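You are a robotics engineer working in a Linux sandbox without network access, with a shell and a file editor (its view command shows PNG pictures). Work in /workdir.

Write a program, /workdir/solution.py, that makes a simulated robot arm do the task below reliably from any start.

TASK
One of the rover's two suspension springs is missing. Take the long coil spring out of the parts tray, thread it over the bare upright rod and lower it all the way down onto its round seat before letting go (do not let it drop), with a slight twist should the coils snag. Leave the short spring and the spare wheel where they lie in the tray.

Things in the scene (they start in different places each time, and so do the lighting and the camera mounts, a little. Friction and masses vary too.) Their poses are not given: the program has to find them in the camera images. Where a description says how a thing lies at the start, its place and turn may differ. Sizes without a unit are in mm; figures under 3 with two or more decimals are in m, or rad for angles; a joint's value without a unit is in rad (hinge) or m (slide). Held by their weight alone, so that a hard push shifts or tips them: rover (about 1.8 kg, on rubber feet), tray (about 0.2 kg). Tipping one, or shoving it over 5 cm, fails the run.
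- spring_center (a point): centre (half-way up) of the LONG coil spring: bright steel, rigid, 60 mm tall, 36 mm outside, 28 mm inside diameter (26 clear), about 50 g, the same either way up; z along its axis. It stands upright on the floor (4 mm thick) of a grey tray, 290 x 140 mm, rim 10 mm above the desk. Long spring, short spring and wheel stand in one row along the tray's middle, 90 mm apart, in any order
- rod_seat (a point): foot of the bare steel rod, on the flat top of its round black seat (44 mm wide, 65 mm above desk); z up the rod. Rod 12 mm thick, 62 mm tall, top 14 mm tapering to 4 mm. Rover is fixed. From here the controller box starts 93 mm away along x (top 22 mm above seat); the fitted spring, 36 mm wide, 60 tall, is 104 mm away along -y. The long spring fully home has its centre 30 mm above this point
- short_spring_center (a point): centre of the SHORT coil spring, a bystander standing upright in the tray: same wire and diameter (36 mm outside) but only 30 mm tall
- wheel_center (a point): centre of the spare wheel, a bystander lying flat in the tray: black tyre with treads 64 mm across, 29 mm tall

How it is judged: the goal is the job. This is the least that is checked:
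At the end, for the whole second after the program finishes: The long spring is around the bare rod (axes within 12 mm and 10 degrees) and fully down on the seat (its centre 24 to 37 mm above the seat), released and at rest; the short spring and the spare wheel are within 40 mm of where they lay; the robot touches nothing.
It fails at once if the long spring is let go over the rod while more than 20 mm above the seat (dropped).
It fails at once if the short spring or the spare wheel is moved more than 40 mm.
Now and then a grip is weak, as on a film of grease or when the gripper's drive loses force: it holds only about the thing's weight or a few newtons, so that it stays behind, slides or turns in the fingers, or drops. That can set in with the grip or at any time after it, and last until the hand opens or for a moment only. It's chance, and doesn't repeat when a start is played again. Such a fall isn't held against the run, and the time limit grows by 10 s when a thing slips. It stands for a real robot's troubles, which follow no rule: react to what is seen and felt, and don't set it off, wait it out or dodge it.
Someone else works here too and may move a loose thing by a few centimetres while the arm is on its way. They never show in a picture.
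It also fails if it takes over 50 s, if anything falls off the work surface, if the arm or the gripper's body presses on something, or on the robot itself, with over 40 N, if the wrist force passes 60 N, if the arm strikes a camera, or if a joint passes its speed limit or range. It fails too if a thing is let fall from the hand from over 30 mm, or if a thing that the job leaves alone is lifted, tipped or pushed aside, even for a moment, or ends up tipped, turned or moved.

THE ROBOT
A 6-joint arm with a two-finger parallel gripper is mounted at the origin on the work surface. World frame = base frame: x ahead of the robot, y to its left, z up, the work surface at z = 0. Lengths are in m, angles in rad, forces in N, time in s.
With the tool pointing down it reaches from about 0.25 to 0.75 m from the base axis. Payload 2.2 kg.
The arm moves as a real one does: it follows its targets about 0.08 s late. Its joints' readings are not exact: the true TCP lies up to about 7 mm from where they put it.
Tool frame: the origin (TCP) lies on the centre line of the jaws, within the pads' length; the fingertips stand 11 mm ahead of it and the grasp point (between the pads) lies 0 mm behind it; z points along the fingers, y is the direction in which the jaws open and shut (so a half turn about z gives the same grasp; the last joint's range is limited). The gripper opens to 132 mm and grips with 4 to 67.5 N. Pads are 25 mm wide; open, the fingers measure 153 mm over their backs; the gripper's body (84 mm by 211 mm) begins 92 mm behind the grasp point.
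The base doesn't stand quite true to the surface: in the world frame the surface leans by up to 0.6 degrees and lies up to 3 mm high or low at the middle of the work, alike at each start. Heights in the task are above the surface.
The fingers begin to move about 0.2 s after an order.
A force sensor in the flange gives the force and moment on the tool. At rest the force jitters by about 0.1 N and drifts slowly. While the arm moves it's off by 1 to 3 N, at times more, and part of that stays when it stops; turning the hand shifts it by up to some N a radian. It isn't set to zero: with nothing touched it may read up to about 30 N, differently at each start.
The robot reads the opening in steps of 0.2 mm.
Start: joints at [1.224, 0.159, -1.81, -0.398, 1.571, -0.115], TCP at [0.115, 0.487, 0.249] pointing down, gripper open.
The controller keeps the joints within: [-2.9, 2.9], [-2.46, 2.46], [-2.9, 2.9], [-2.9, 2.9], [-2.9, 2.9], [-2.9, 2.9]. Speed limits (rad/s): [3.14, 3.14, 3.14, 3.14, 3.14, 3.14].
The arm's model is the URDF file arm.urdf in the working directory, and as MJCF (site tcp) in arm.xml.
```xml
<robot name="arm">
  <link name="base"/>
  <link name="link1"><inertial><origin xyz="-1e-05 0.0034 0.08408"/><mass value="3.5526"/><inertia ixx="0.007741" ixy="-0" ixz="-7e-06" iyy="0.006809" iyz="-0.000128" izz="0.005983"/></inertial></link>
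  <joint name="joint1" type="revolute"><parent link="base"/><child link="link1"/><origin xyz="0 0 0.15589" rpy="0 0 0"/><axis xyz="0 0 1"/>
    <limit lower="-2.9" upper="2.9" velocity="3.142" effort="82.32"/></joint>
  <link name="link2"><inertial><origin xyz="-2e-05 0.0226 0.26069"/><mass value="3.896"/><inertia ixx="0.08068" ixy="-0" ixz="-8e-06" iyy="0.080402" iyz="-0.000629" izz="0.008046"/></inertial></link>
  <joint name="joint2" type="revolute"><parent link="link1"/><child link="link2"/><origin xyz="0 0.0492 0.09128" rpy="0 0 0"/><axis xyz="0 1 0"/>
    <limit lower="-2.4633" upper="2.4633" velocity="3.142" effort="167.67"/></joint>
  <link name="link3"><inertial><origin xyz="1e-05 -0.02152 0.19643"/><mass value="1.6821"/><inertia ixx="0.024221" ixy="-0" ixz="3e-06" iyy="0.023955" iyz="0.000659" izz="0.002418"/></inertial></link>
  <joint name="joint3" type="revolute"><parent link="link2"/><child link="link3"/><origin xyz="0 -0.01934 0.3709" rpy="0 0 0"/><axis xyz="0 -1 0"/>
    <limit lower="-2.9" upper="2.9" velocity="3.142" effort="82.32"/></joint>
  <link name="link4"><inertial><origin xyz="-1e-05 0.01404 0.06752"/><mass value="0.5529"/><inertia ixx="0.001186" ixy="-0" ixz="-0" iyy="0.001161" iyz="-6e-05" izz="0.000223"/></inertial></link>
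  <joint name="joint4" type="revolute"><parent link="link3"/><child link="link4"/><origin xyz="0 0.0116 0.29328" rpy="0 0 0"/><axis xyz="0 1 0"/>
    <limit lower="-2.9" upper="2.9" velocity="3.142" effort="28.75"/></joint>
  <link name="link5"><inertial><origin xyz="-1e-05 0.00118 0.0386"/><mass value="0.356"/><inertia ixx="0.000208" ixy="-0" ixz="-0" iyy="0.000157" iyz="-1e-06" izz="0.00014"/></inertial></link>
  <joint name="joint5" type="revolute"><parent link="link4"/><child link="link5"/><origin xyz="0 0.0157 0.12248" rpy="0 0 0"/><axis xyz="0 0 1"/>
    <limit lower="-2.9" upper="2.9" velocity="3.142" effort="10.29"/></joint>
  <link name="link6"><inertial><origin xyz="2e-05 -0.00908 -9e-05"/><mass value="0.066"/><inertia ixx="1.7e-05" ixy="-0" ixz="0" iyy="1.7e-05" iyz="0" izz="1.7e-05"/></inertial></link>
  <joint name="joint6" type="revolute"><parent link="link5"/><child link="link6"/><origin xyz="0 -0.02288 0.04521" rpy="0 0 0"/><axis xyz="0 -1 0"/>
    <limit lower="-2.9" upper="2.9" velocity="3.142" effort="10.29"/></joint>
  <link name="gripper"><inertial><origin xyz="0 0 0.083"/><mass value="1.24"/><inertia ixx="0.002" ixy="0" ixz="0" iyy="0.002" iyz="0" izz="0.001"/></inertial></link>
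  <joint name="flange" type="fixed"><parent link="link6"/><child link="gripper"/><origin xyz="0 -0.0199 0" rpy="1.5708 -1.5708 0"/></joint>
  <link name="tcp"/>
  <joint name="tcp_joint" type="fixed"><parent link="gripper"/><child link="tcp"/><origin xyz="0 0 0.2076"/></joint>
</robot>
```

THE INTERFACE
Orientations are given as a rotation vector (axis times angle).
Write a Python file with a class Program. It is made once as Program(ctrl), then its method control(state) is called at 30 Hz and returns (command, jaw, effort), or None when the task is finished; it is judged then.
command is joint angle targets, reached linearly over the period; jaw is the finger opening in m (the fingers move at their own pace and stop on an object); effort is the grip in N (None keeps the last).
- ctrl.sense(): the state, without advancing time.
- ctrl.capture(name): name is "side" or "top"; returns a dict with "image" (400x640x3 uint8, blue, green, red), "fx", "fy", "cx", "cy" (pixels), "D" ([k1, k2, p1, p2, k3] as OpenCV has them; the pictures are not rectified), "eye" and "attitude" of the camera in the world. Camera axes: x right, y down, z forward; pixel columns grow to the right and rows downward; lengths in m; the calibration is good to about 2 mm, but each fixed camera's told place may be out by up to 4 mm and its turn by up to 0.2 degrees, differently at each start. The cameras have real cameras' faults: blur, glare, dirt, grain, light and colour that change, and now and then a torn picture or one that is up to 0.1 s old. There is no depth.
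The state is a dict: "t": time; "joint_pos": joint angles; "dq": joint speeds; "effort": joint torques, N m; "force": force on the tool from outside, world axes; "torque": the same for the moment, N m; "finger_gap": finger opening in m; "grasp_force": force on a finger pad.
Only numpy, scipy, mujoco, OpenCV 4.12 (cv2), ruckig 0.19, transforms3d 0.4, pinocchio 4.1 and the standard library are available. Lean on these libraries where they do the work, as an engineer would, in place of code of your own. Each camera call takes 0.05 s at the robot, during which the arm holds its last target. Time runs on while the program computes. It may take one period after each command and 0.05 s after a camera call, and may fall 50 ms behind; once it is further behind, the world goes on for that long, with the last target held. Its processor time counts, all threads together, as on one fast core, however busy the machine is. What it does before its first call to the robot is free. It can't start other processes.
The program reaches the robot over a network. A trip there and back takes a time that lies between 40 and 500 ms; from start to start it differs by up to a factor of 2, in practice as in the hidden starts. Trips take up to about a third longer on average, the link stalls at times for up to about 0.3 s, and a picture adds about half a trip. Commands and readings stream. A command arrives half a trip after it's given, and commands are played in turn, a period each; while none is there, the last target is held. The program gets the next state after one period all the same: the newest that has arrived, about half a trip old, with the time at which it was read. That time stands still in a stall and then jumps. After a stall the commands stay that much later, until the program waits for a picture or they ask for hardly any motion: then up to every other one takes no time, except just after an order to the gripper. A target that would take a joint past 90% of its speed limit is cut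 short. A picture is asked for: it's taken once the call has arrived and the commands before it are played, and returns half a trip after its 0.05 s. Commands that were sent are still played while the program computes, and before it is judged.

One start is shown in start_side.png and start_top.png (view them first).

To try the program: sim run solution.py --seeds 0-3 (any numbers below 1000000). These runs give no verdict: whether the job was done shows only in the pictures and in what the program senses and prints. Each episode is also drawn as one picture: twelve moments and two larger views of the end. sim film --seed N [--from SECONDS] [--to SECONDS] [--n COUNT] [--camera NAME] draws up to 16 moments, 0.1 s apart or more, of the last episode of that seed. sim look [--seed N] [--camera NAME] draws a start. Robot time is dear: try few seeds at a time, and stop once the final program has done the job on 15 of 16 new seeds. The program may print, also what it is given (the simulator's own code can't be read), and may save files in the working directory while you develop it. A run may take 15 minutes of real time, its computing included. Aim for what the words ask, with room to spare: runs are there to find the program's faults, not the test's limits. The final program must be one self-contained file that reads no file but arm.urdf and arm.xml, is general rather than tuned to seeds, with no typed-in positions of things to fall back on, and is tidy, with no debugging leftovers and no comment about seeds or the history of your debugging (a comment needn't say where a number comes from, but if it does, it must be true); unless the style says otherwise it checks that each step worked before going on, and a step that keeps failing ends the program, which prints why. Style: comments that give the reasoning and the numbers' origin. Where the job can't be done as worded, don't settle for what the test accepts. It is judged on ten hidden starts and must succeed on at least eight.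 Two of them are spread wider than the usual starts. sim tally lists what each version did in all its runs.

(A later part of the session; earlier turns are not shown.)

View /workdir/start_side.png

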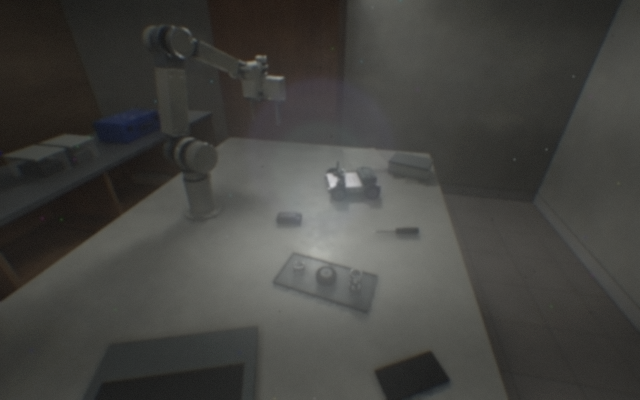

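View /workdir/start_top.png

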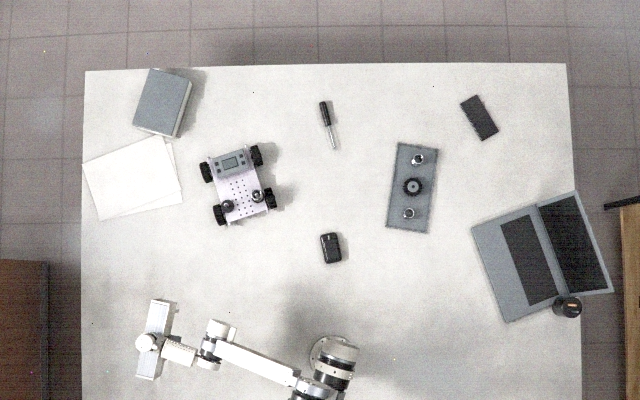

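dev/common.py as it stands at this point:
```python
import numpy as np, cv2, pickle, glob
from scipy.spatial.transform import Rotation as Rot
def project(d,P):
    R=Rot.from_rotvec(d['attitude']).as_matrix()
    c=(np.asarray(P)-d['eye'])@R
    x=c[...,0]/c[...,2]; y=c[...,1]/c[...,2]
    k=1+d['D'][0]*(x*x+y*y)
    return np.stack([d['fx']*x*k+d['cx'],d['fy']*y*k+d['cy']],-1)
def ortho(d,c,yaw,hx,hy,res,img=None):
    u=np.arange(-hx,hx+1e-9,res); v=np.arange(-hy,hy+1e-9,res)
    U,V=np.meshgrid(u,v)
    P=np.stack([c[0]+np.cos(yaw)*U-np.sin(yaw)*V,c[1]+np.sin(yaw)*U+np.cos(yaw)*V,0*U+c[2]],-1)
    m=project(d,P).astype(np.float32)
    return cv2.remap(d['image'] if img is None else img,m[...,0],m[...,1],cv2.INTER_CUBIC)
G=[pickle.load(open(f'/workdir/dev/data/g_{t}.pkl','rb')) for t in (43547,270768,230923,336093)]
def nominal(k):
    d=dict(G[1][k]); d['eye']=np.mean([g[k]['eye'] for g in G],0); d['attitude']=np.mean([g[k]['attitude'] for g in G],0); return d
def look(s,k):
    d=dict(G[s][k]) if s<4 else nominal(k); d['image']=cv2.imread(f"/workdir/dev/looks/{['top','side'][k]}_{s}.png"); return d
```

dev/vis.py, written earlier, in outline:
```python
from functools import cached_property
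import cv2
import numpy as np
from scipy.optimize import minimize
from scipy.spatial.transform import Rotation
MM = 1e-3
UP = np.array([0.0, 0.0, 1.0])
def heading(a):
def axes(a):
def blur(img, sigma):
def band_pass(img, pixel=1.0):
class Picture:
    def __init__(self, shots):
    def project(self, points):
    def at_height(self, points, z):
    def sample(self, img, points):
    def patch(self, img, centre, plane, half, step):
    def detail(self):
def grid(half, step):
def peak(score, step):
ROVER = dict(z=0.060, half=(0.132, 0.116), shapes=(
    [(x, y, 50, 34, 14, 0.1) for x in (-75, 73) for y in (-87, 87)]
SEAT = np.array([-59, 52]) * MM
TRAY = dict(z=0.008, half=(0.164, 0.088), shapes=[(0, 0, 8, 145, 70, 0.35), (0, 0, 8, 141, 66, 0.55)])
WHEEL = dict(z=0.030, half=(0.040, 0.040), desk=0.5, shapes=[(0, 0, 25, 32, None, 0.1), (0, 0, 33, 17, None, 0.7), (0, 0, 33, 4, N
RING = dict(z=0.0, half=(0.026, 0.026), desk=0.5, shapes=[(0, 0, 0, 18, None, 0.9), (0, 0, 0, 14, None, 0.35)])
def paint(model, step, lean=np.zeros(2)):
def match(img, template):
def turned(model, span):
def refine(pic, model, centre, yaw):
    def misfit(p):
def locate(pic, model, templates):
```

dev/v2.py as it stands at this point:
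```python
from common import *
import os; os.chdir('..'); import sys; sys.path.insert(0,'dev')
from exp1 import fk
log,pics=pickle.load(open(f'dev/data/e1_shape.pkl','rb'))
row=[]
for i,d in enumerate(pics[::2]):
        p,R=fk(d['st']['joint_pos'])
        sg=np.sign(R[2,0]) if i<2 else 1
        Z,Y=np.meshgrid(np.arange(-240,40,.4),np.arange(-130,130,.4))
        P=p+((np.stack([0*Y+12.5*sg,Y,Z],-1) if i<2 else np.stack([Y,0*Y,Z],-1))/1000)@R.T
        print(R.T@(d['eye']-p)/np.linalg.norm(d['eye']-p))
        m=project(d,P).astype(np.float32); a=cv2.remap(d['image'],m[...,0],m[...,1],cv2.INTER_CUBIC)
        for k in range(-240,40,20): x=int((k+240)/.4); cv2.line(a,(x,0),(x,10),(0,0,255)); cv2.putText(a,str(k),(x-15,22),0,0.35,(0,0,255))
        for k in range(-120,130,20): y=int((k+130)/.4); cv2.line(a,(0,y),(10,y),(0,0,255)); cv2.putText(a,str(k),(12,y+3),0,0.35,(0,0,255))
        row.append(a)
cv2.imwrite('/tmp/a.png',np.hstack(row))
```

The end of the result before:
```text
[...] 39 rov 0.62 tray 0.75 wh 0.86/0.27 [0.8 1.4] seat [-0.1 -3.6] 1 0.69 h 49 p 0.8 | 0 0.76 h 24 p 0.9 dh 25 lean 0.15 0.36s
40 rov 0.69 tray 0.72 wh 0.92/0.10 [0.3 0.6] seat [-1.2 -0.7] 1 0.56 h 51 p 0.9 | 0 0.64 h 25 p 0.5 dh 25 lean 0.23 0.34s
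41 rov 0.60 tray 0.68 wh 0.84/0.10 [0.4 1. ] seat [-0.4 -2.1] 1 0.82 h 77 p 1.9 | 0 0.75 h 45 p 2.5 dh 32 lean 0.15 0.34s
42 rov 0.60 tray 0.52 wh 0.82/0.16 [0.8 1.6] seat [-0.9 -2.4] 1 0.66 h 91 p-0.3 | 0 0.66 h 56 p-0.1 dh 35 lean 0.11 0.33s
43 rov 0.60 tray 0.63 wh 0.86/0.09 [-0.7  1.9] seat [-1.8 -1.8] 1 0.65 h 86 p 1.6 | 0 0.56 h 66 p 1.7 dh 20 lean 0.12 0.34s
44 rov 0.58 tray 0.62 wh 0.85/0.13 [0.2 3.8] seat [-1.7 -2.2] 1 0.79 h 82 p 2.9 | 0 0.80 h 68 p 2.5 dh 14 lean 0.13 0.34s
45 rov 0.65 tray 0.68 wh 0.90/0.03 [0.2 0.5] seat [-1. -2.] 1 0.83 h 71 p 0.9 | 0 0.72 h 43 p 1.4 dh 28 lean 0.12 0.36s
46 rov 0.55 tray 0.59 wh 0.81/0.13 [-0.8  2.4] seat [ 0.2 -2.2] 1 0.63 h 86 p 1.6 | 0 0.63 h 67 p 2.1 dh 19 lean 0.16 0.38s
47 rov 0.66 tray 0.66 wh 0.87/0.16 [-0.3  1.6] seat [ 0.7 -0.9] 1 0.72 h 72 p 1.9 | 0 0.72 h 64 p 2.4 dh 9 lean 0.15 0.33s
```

```bash
cd /workdir/dev; cat > t2.py <<'E'
from common import *
from vis import *
res,LAB=pickle.load(open('t1.pkl','rb'))
items=[];D=[]
for s in range(48):
    p=Picture([look(s,0)]); tc,ty,iw,rings,rc,ry=res[s]
    w=tc+0.09*iw*heading(ty); w[2]=0.03
    _,w=spot(p,WHEEL,w,0.01)
    c=w+0.09*(LAB[s]-iw)*heading(ty); c[2]=0.062
    lean=(p.at_height(c+UP*MM,c[2])-c)/MM
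    a=p.patch(p.grey,c,axes(0),(0.03,0.03),0.00025); a=cv2.cvtColor(cv2.normalize(a,None,0,255,cv2.NORM_MINMAX).astype(np.uint8),cv2.COLOR_GRAY2BGR)
    cv2.circle(a,(120,120),64,(0,0,255),1); cv2.circle(a,tuple((120-lean[:2]*56*4).astype(int).tolist()),64,(0,160,0),1)
    items.append(a); D.append((s,c,lean))
pickle.dump(D,open('t2.pkl','wb'))
cv2.imwrite('/tmp/a.png',np.vstack([np.hstack(items[i*8:i*8+8]) for i in range(6)]))
E
python t2.py
```

View /tmp/a.png

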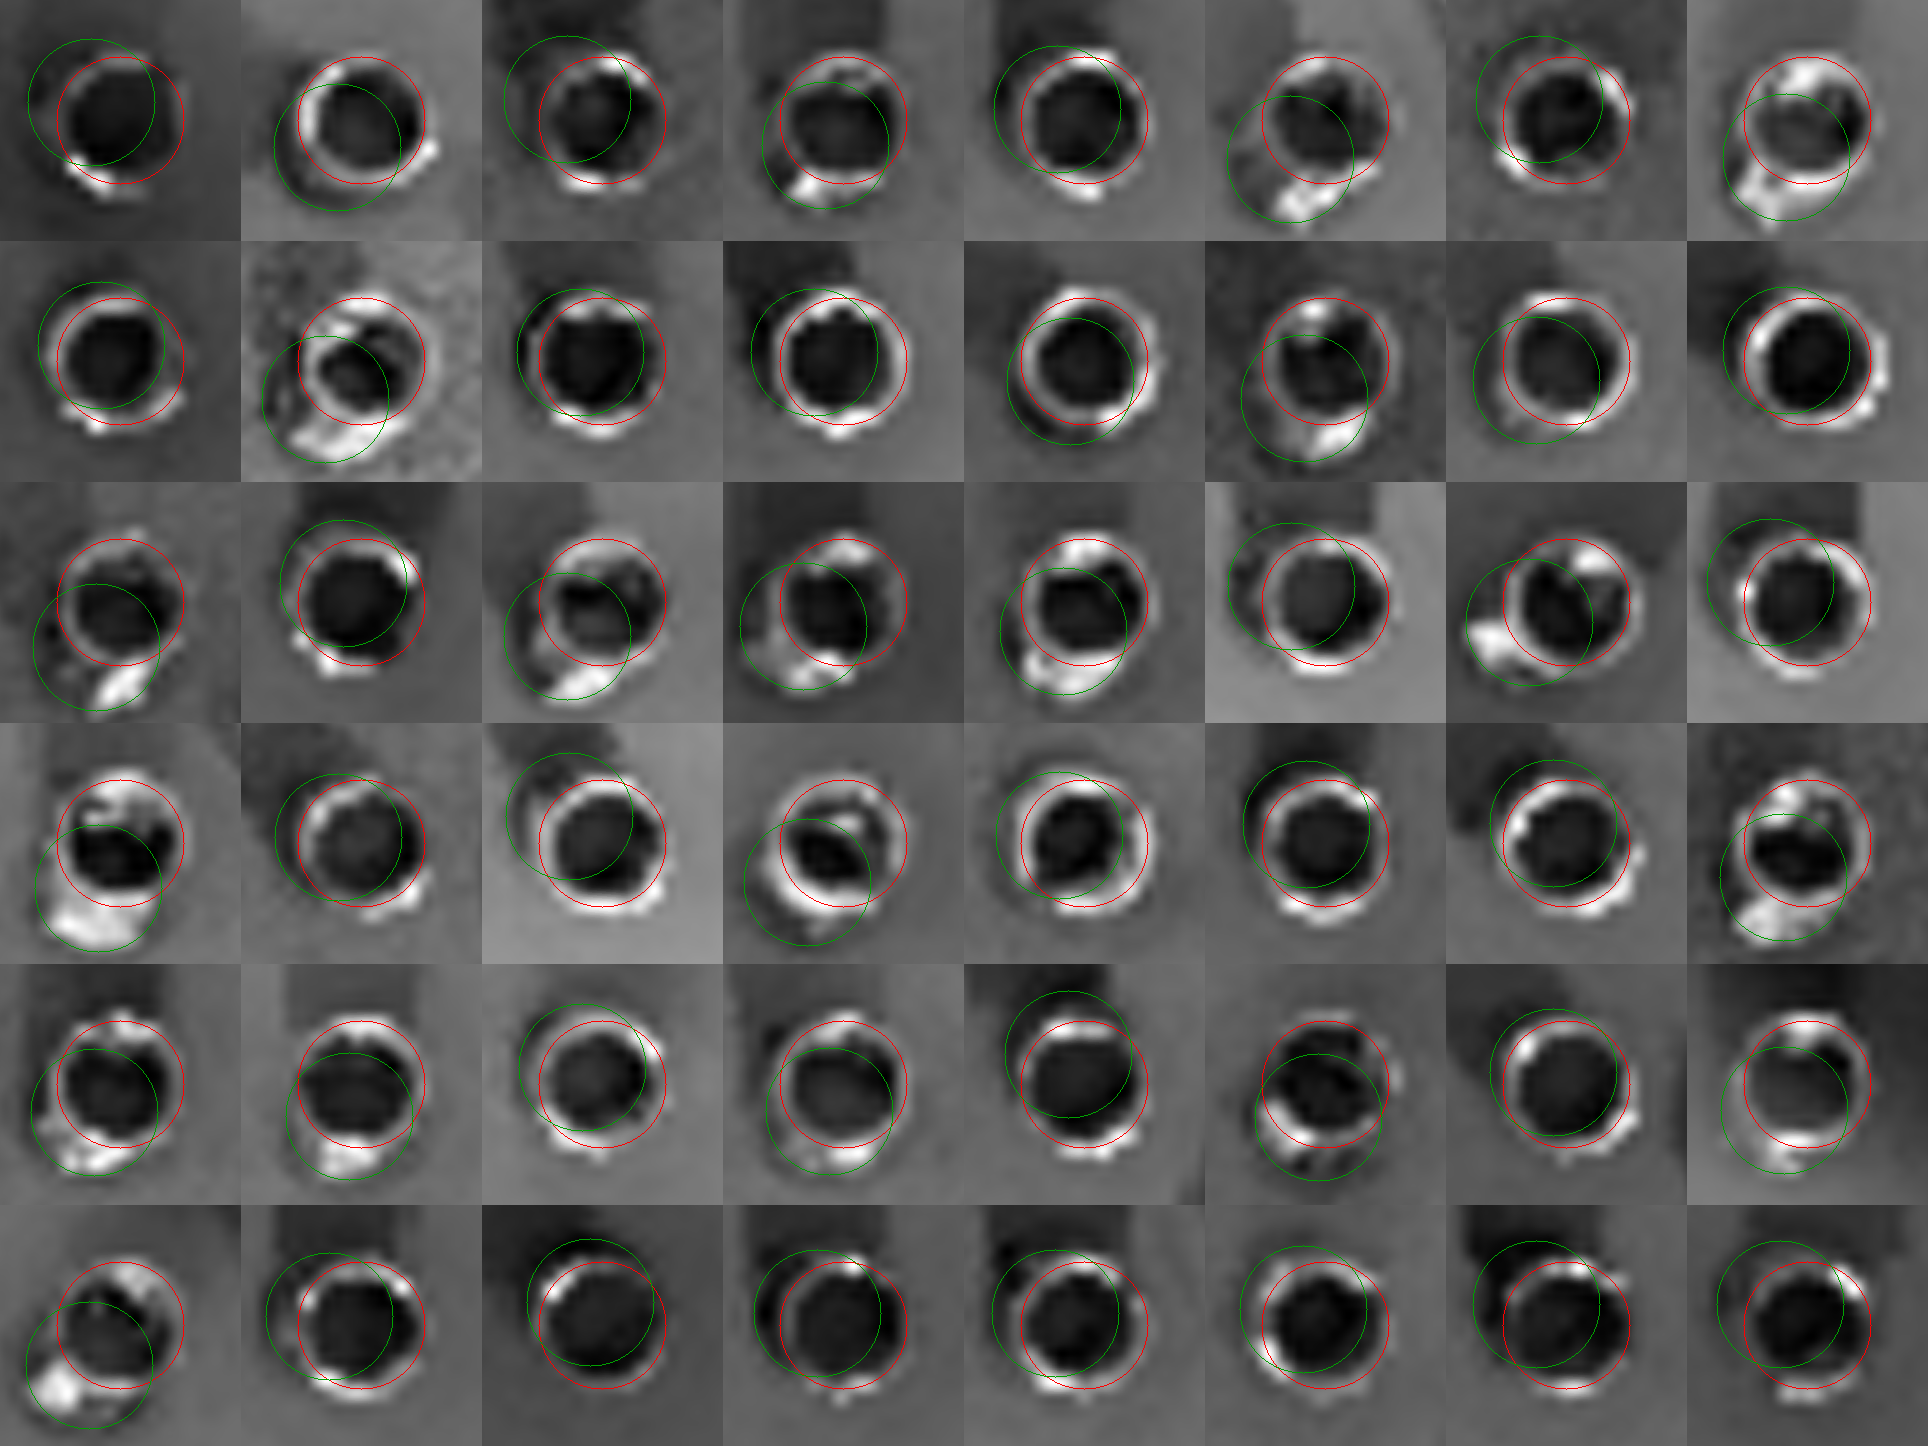

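```bash
cd /workdir/dev; cat > t3.py <<'E'
from common import *
from vis import *
D=pickle.load(open('t2.pkl','rb')); res,LAB=pickle.load(open('t1.pkl','rb'))
P=[Picture([look(s,0)]) for s in range(48)]
def ringmap(p,c,reach,r0,w,k,wi,sig=0.0):
    step=MM/2
    g=p.patch(p.grey,c,axes(0),(reach+0.024,)*2,step)
    if sig: g=blur(g,sig)
    n=round(reach/step); m=(g.shape[0]-1)//2
    def at(r,a):
        i,j=m+round(r*np.cos(a)/step),m+round(r*np.sin(a)/step); return g[j-n:j+n+1,i-n:i+n+1]
    sc=k*np.median(g)+1
    return np.mean([np.tanh((at(r0,a)-wi*at(r0-w,a)-(1-wi)*at(r0+w,a))/sc) for a in np.arange(36)*np.pi/18],0).astype(np.float32)
for r0,w,k,wi in [(.016,.004,.1,.5),(.016,.004,.2,.5),(.016,.004,.4,.5),(.016,.005,.2,.5),(.016,.003,.1,.5),(.016,.004,.2,.7),(.016,.004,.2,.3),(.0155,.004,.2,.5),(.0165,.004,.2,.5)]:
    E=[];S=[];H=[]
    for (s,c,lean),p in zip(D,P):
        sc,xy=peak(ringmap(p,c,0.02,r0,w,k,wi),MM/2); E.append(xy*1000); S.append(sc)
        tc,ty,iw,*_=res[s]; o=({-1,0,1}-{iw,LAB[s]}).pop(); c2=c+0.09*(o-LAB[s])*heading(ty)
        l2=(p.at_height(c2+UP*MM,c2[2])-c2)/MM
        _,xy2=peak(ringmap(p,c2,0.02,r0,w,k,wi),MM/2)
        H.append((xy@lean[:2]/(lean@lean)*1000-xy2@l2[:2]/(l2@l2)*1000,np.linalg.norm(lean)))
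    E=np.array(E);H=np.array(H); print(r0,w,k,wi,'mean',E.mean(0).round(2),'sd',E.std(0).round(2),'max',np.linalg.norm(E,axis=1).max().round(1),'score',np.min(S).round(2),np.mean(S).round(2),'dh',np.sort(H[:,0])[:5].round(),H[:,0].mean().round(1),H[:,0].std().round(1))
E
python t3.py
```

```text
0.016 0.004 0.1 0.5 mean [0.44 0.54] sd [1.1  0.64] max 2.7 score 0.75 0.97 dh [ 1. 17. 18. 21. 21.] 27.7 6.8
0.016 0.004 0.2 0.5 mean [0.4  0.55] sd [1.07 0.62] max 2.7 score 0.56 0.91 dh [ 9. 18. 21. 22. 22.] 27.7 6.0
0.016 0.004 0.4 0.5 mean [0.39 0.53] sd [1.07 0.6 ] max 2.5 score 0.36 0.76 dh [ 4. 12. 17. 19. 19.] 27.0 6.9
0.016 0.005 0.2 0.5 mean [0.44 0.55] sd [1.18 0.73] max 3.2 score 0.6 0.93 dh [-2.  1. 18. 19. 21.] 26.8 7.7
0.016 0.003 0.1 0.5 mean [0.34 0.45] sd [1.06 0.57] max 2.5 score 0.66 0.93 dh [ 4. 15. 20. 22. 22.] 27.9 6.3
0.016 0.004 0.2 0.7 mean [0.43 0.65] sd [1.09 0.62] max 2.7 score 0.61 0.92 dh [ 9. 17. 18. 21. 21.] 27.3 5.8
0.016 0.004 0.2 0.3 mean [0.39 0.48] sd [1.04 0.65] max 2.7 score 0.5 0.87 dh [ 9. 17. 18. 21. 22.] 27.8 6.1
0.0155 0.004 0.2 0.5 mean [0.45 0.56] sd [1.09 0.7 ] max 2.7 score 0.56 0.92 dh [-2.  1. 15. 21. 22.] 27.5 7.7
0.0165 0.004 0.2 0.5 mean [0.36 0.54] sd [1.08 0.58] max 2.7 score 0.53 0.87 dh [ 9. 17. 19. 19. 20.] 27.1 5.9
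```

```bash
cd /workdir/dev; cat > t4.py <<'E'
from common import *
from vis import *
D=pickle.load(open('t2.pkl','rb')); res,LAB=pickle.load(open('t1.pkl','rb'))
def register(p,tc,ty,wheel,reach):
    # draw tray and wheel as the side camera should see them
    ax=axes(ty); c=np.round(p.project(tc)).astype(int); h=np.array([80,56]); S=4
    img=np.ones((2*h[1]*S,2*h[0]*S),np.float32)
    def fill(P,g): cv2.fillConvexPoly(img,cv2.convexHull(np.round((p.project(P)-c+h+0.5)*S-0.5).astype(np.int32)),g)
    box=np.array([(1,1),(1,-1),(-1,-1),(-1,1)])
    for half,zs,g in (((.145,.07),(0,.01),.3),((.141,.066),(.009,),.55)):
        fill(np.vstack([np.r_[tc[:2],z]+(box*half)@ax for z in zs]),g)
    fill(np.array([np.r_[wheel[:2],z]+0.03*heading(a) for z in (.006,.03) for a in np.arange(16)*np.pi/8]),0.2)
    fill(np.array([np.r_[wheel[:2],.033]+0.016*heading(a) for a in np.arange(16)*np.pi/8]),0.6)
    t=band_pass(blur(cv2.resize(img,None,fx=1/S,fy=1/S,interpolation=cv2.INTER_AREA),1))
    w=cv2.getRectSubPix(p.detail,tuple(int(x) for x in 2*(h+reach)),tuple(c-0.5))
    sc,xy=peak(match(w,t),1); p.centre=np.add(p.centre,xy); return sc,xy
ims=[];out=[]
for s,c,lean in D:
    p=Picture([look(s,1)]); tc,ty,iw,*_=res[s]; o=({-1,0,1}-{iw,LAB[s]}).pop()
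    sc,xy=register(p,tc,ty,tc+0.09*iw*heading(ty),25)
    E=[];row=[]
    for k in (LAB[s],o):
        b=c+0.09*(k-LAB[s])*heading(ty); b[2]=0.05
        ray=b-p.eye; side=np.cross(ray,UP); side/=np.linalg.norm(side)
        along=heading(ty)/(heading(ty)@side)
        tan=-ray[2]/np.hypot(*ray[:2])
        a=p.patch(blur(p.grey,0.8),b,(along,UP),(0.036,0.06),2*MM); u,v=grid((0.036,0.06),2*MM); z=v+0.05
        row.append(cv2.resize(cv2.normalize(a[::-1],None,0,255,cv2.NORM_MINMAX),None,fx=3,fy=3))
        out_=(abs(u[0])>0.025)
        fit=np.polyfit(u[0][out_],a[:,out_].T,1); r=a-(np.outer(fit[0],u[0])+fit[1][:,None])
        # height of the top ring's centre along each row
        zz=z-(u*(along@ray)/np.hypot(*ray[:2]))*-tan*-1
        top=np.sqrt(np.clip(0.018**2-u*u,0,None))*tan
        zz=z-u*(along[:2]@ray[:2])/np.hypot(*ray[:2])*tan*-1
        m=(abs(u)<0.018)&(zz>0.034+top+0.008)&(zz<0.064+top)
        E.append(np.sqrt(np.mean(r[m]**2)))
    ims.append(np.hstack(row)); out.append(np.log(E[0]/E[1])); print(s,round(sc,2),xy,np.round(E,1),round(out[-1],2))
print(np.sort(out).round(2))
cv2.imwrite('/tmp/a.png',np.vstack([np.hstack(ims[i*8:i*8+8]) for i in range(6)]))
E
python t4.py
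```

View /tmp/a.png

```text
0 0.37 [-1.  1.] [11.8  1.7] 1.93
1 0.61 [2. 4.] [13.3  0.8] 2.86
2 0.36 [-1.  0.] [18.5  7.1] 0.95
3 0.6 [1. 1.] [9.4 3.6] 0.96
4 0.32 [10.  1.] [7.7 2.3] 1.19
5 0.72 [2. 9.] [22.1 53.8] -0.89
6 0.37 [6. 7.] [28.7  2.6] 2.4
7 0.45 [11. -6.] [13.   5.4] 0.88
8 0.38 [-1.  7.] [12.2  7.8] 0.45
9 0.43 [-10.   7.] [15.5 23. ] -0.4
10 0.39 [-6.  4.] [4.3 2.1] 0.7
11 0.37 [8. 1.] [14.   0.8] 2.85
12 0.53 [0. 7.] [18.3 14. ] 0.26
13 0.68 [-3.  7.] [12.9  1.8] 1.98
14 0.7 [-3.  5.] [32.1  1.9] 2.8
15 0.43 [-5.  2.] [11.2  3.4] 1.21
16 0.55 [ 6. -7.] [15.8 38.7] -0.89
17 0.41 [-2. -2.] [30.2  2.2] 2.6
18 0.52 [-4. -4.] [25.   3.5] 1.98
19 0.48 [ 5. 12.] [16.4  6.5] 0.92
20 0.57 [2. 6.] [13.8  4.3] 1.16
21 0.41 [4. 8.] [23.9  2. ] 2.47
22 0.56 [1. 6.] [28.6  1.7] 2.8
23 0.41 [1. 0.] [29.1  2.1] 2.61
24 0.61 [ 5. -5.] [17.9 11.6] 0.44
25 0.5 [-6.  1.] [20.1  1. ] 2.98
26 0.31 [-5.  2.] [10.3  0.3] 3.56
27 0.64 [-1. -1.] [18.9  2.7] 1.96
28 0.37 [7. 1.] [10.4  5.5] 0.63
29 0.41 [3. 1.] [10.9  1.7] 1.87
30 0.39 [2. 7.] [22.9  1.4] 2.8
31 0.65 [7. 8.] [29.3  3.6] 2.09
32 0.51 [-5.  7.] [38.3 13.8] 1.02
33 0.62 [ 1. -4.] [8.6 1.5] 1.77
34 0.43 [ 8. -1.] [16.   0.6] 3.26
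35 0.53 [-1.  1.] [23.8  3.4] 1.95
36 0.45 [2. 9.] [22.5  1.1] 3.04
37 0.49 [ 8. -4.] [24.8 10.3] 0.88
38 0.42 [ 0. -1.] [32.7  4.2] 2.05
39 0.64 [2. 9.] [7.2 1.5] 1.59
40 0.59 [2. 0.] [11.5  1.8] 1.84
41 0.43 [-7.  4.] [15.9  1.7] 2.26
42 0.42 [-7.  8.] [39.7  4.1] 2.26
43 0.49 [3. 7.] [25.9  1.1] 3.18
44 0.36 [ 9. -2.] [21.8  2.5] 2.17
45 0.42 [ 0. -2.] [13.4  4.7] 1.04
46 0.33 [2. 3.] [17.7  3.9] 1.51
47 0.41 [-1.  0.] [21.3  5. ] 1.45
[-0.89 -0.89 -0.4   0.26  0.44  0.45  0.63  0.7   0.88  0.88  0.92  0.95
  0.96  1.02  1.04  1.16  1.19  1.21  1.45  1.51  1.59  1.77  1.84  1.87
  1.93  1.95  1.96  1.98  1.98  2.05  2.09  2.17  2.26  2.26  2.4   2.47
  2.6   2.61  2.8   2.8   2.8   2.85  2.86  2.98  3.04  3.18  3.26  3.56]
[ WARN:0@1.610] global loadsave.cpp:1063 imwrite_ Unsupported depth image for selected encoder is fallbacked to CV_8U.
```

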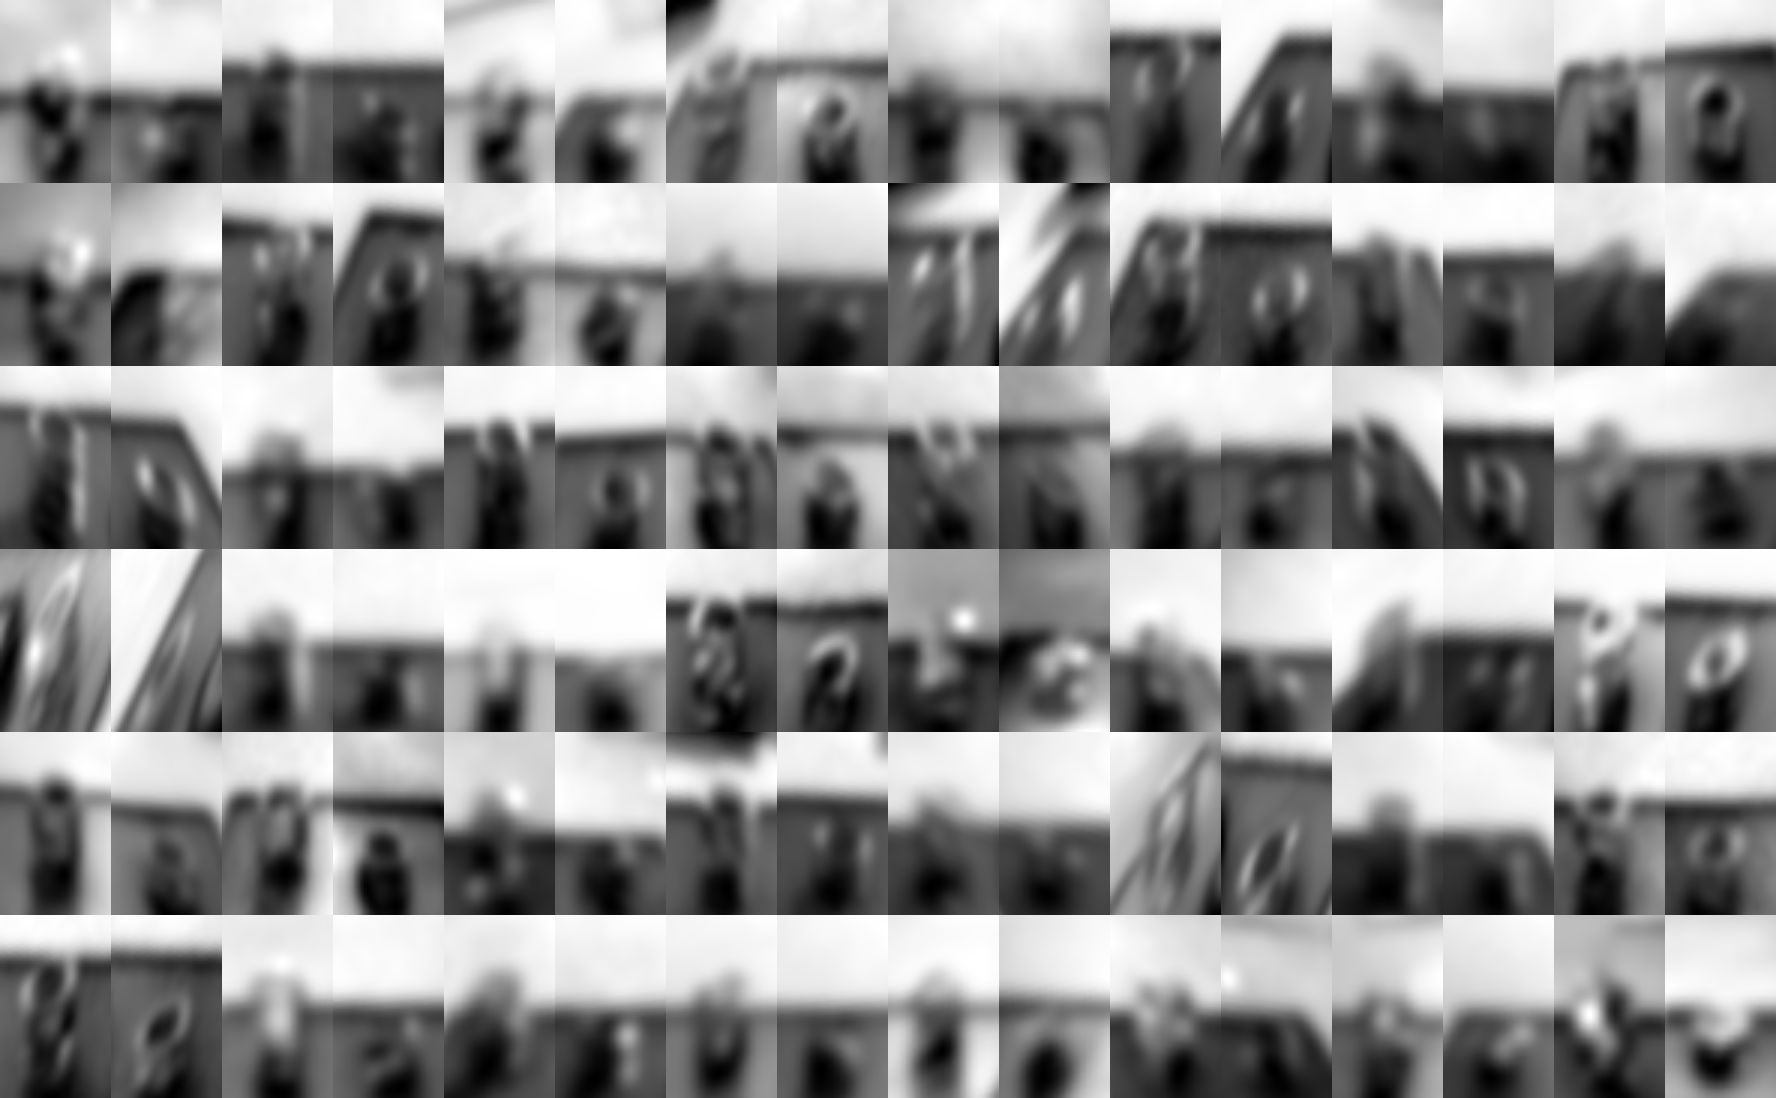

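```bash
cd /workdir/dev; python - <<'E'
s=open('t4.py').read()
a=s.index("        out_=");b=s.index("        # height of")
s=s[:a]+"""        fl=a[:,abs(u[0])>0.023]; r=a-np.clip(a,fl.min(1)[:,None],fl.max(1)[:,None])
"""+s[b:]
s=s.replace("E.append(np.sqrt(np.mean(r[m]**2)))","E.append(np.sqrt(np.mean(r[m]**2))+0.005*a.mean())").replace("; print(s,round(sc,2),xy,np.round(E,1),round(out[-1],2))","").replace("print(np.sort(out).round(2))","print(np.sort(out).round(2),np.argsort(out))")
open('t4.py','w').write(s)
E
python t4.py; sed -i 's/(0.036,0.06)/(0.030,0.06)/g' t4.py; python t4.py
```

```text
[-0.94 -0.35  0.05  0.63  0.94  0.96  1.06  1.11  1.2   1.33  1.38  1.42
  1.47  1.53  1.55  1.73  1.76  1.87  2.1   2.11  2.11  2.11  2.13  2.13
  2.22  2.27  2.34  2.41  2.48  2.48  2.63  2.79  2.83  2.89  2.91  2.99
  3.    3.04  3.04  3.14  3.19  3.21  3.3   3.3   3.4   3.55  3.56  3.57] [13  7  3  8 10  5  9 28 37 16  4 24 33  2 47 39 46  0 35 22 45 26 32 42
 12 29 15 18 40 31 19 21  6 11 44 41  1 27 43 14 17 20 25 30 34 23 36 38]
[-1.06 -0.45  0.25  0.64  0.98  1.02  1.1   1.17  1.3   1.38  1.45  1.48
  1.5   1.51  1.57  1.76  1.79  1.8   1.99  2.02  2.09  2.09  2.1   2.22
  2.23  2.28  2.3   2.32  2.44  2.48  2.53  2.61  2.77  2.79  2.86  2.91
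  2.93  2.93  2.96  3.01  3.05  3.1   3.23  3.32  3.4   3.46  3.56  3.56] [13  7  3  8  5 10  9 28 16  4 24 33 47  2 37 46  0 39 45 35 42 26 22 29
 32 12 31 15 18 40 41 19 21  6 43 11 44  1 14 17 25 27 20 30 34 38 23 36]
[ WARN:0@1.249] global loadsave.cpp:1063 imwrite_ Unsupported depth image for selected encoder is fallbacked to CV_8U.
[ WARN:0@1.198] global loadsave.cpp:1063 imwrite_ Unsupported depth image for selected encoder is fallbacked to CV_8U.
```

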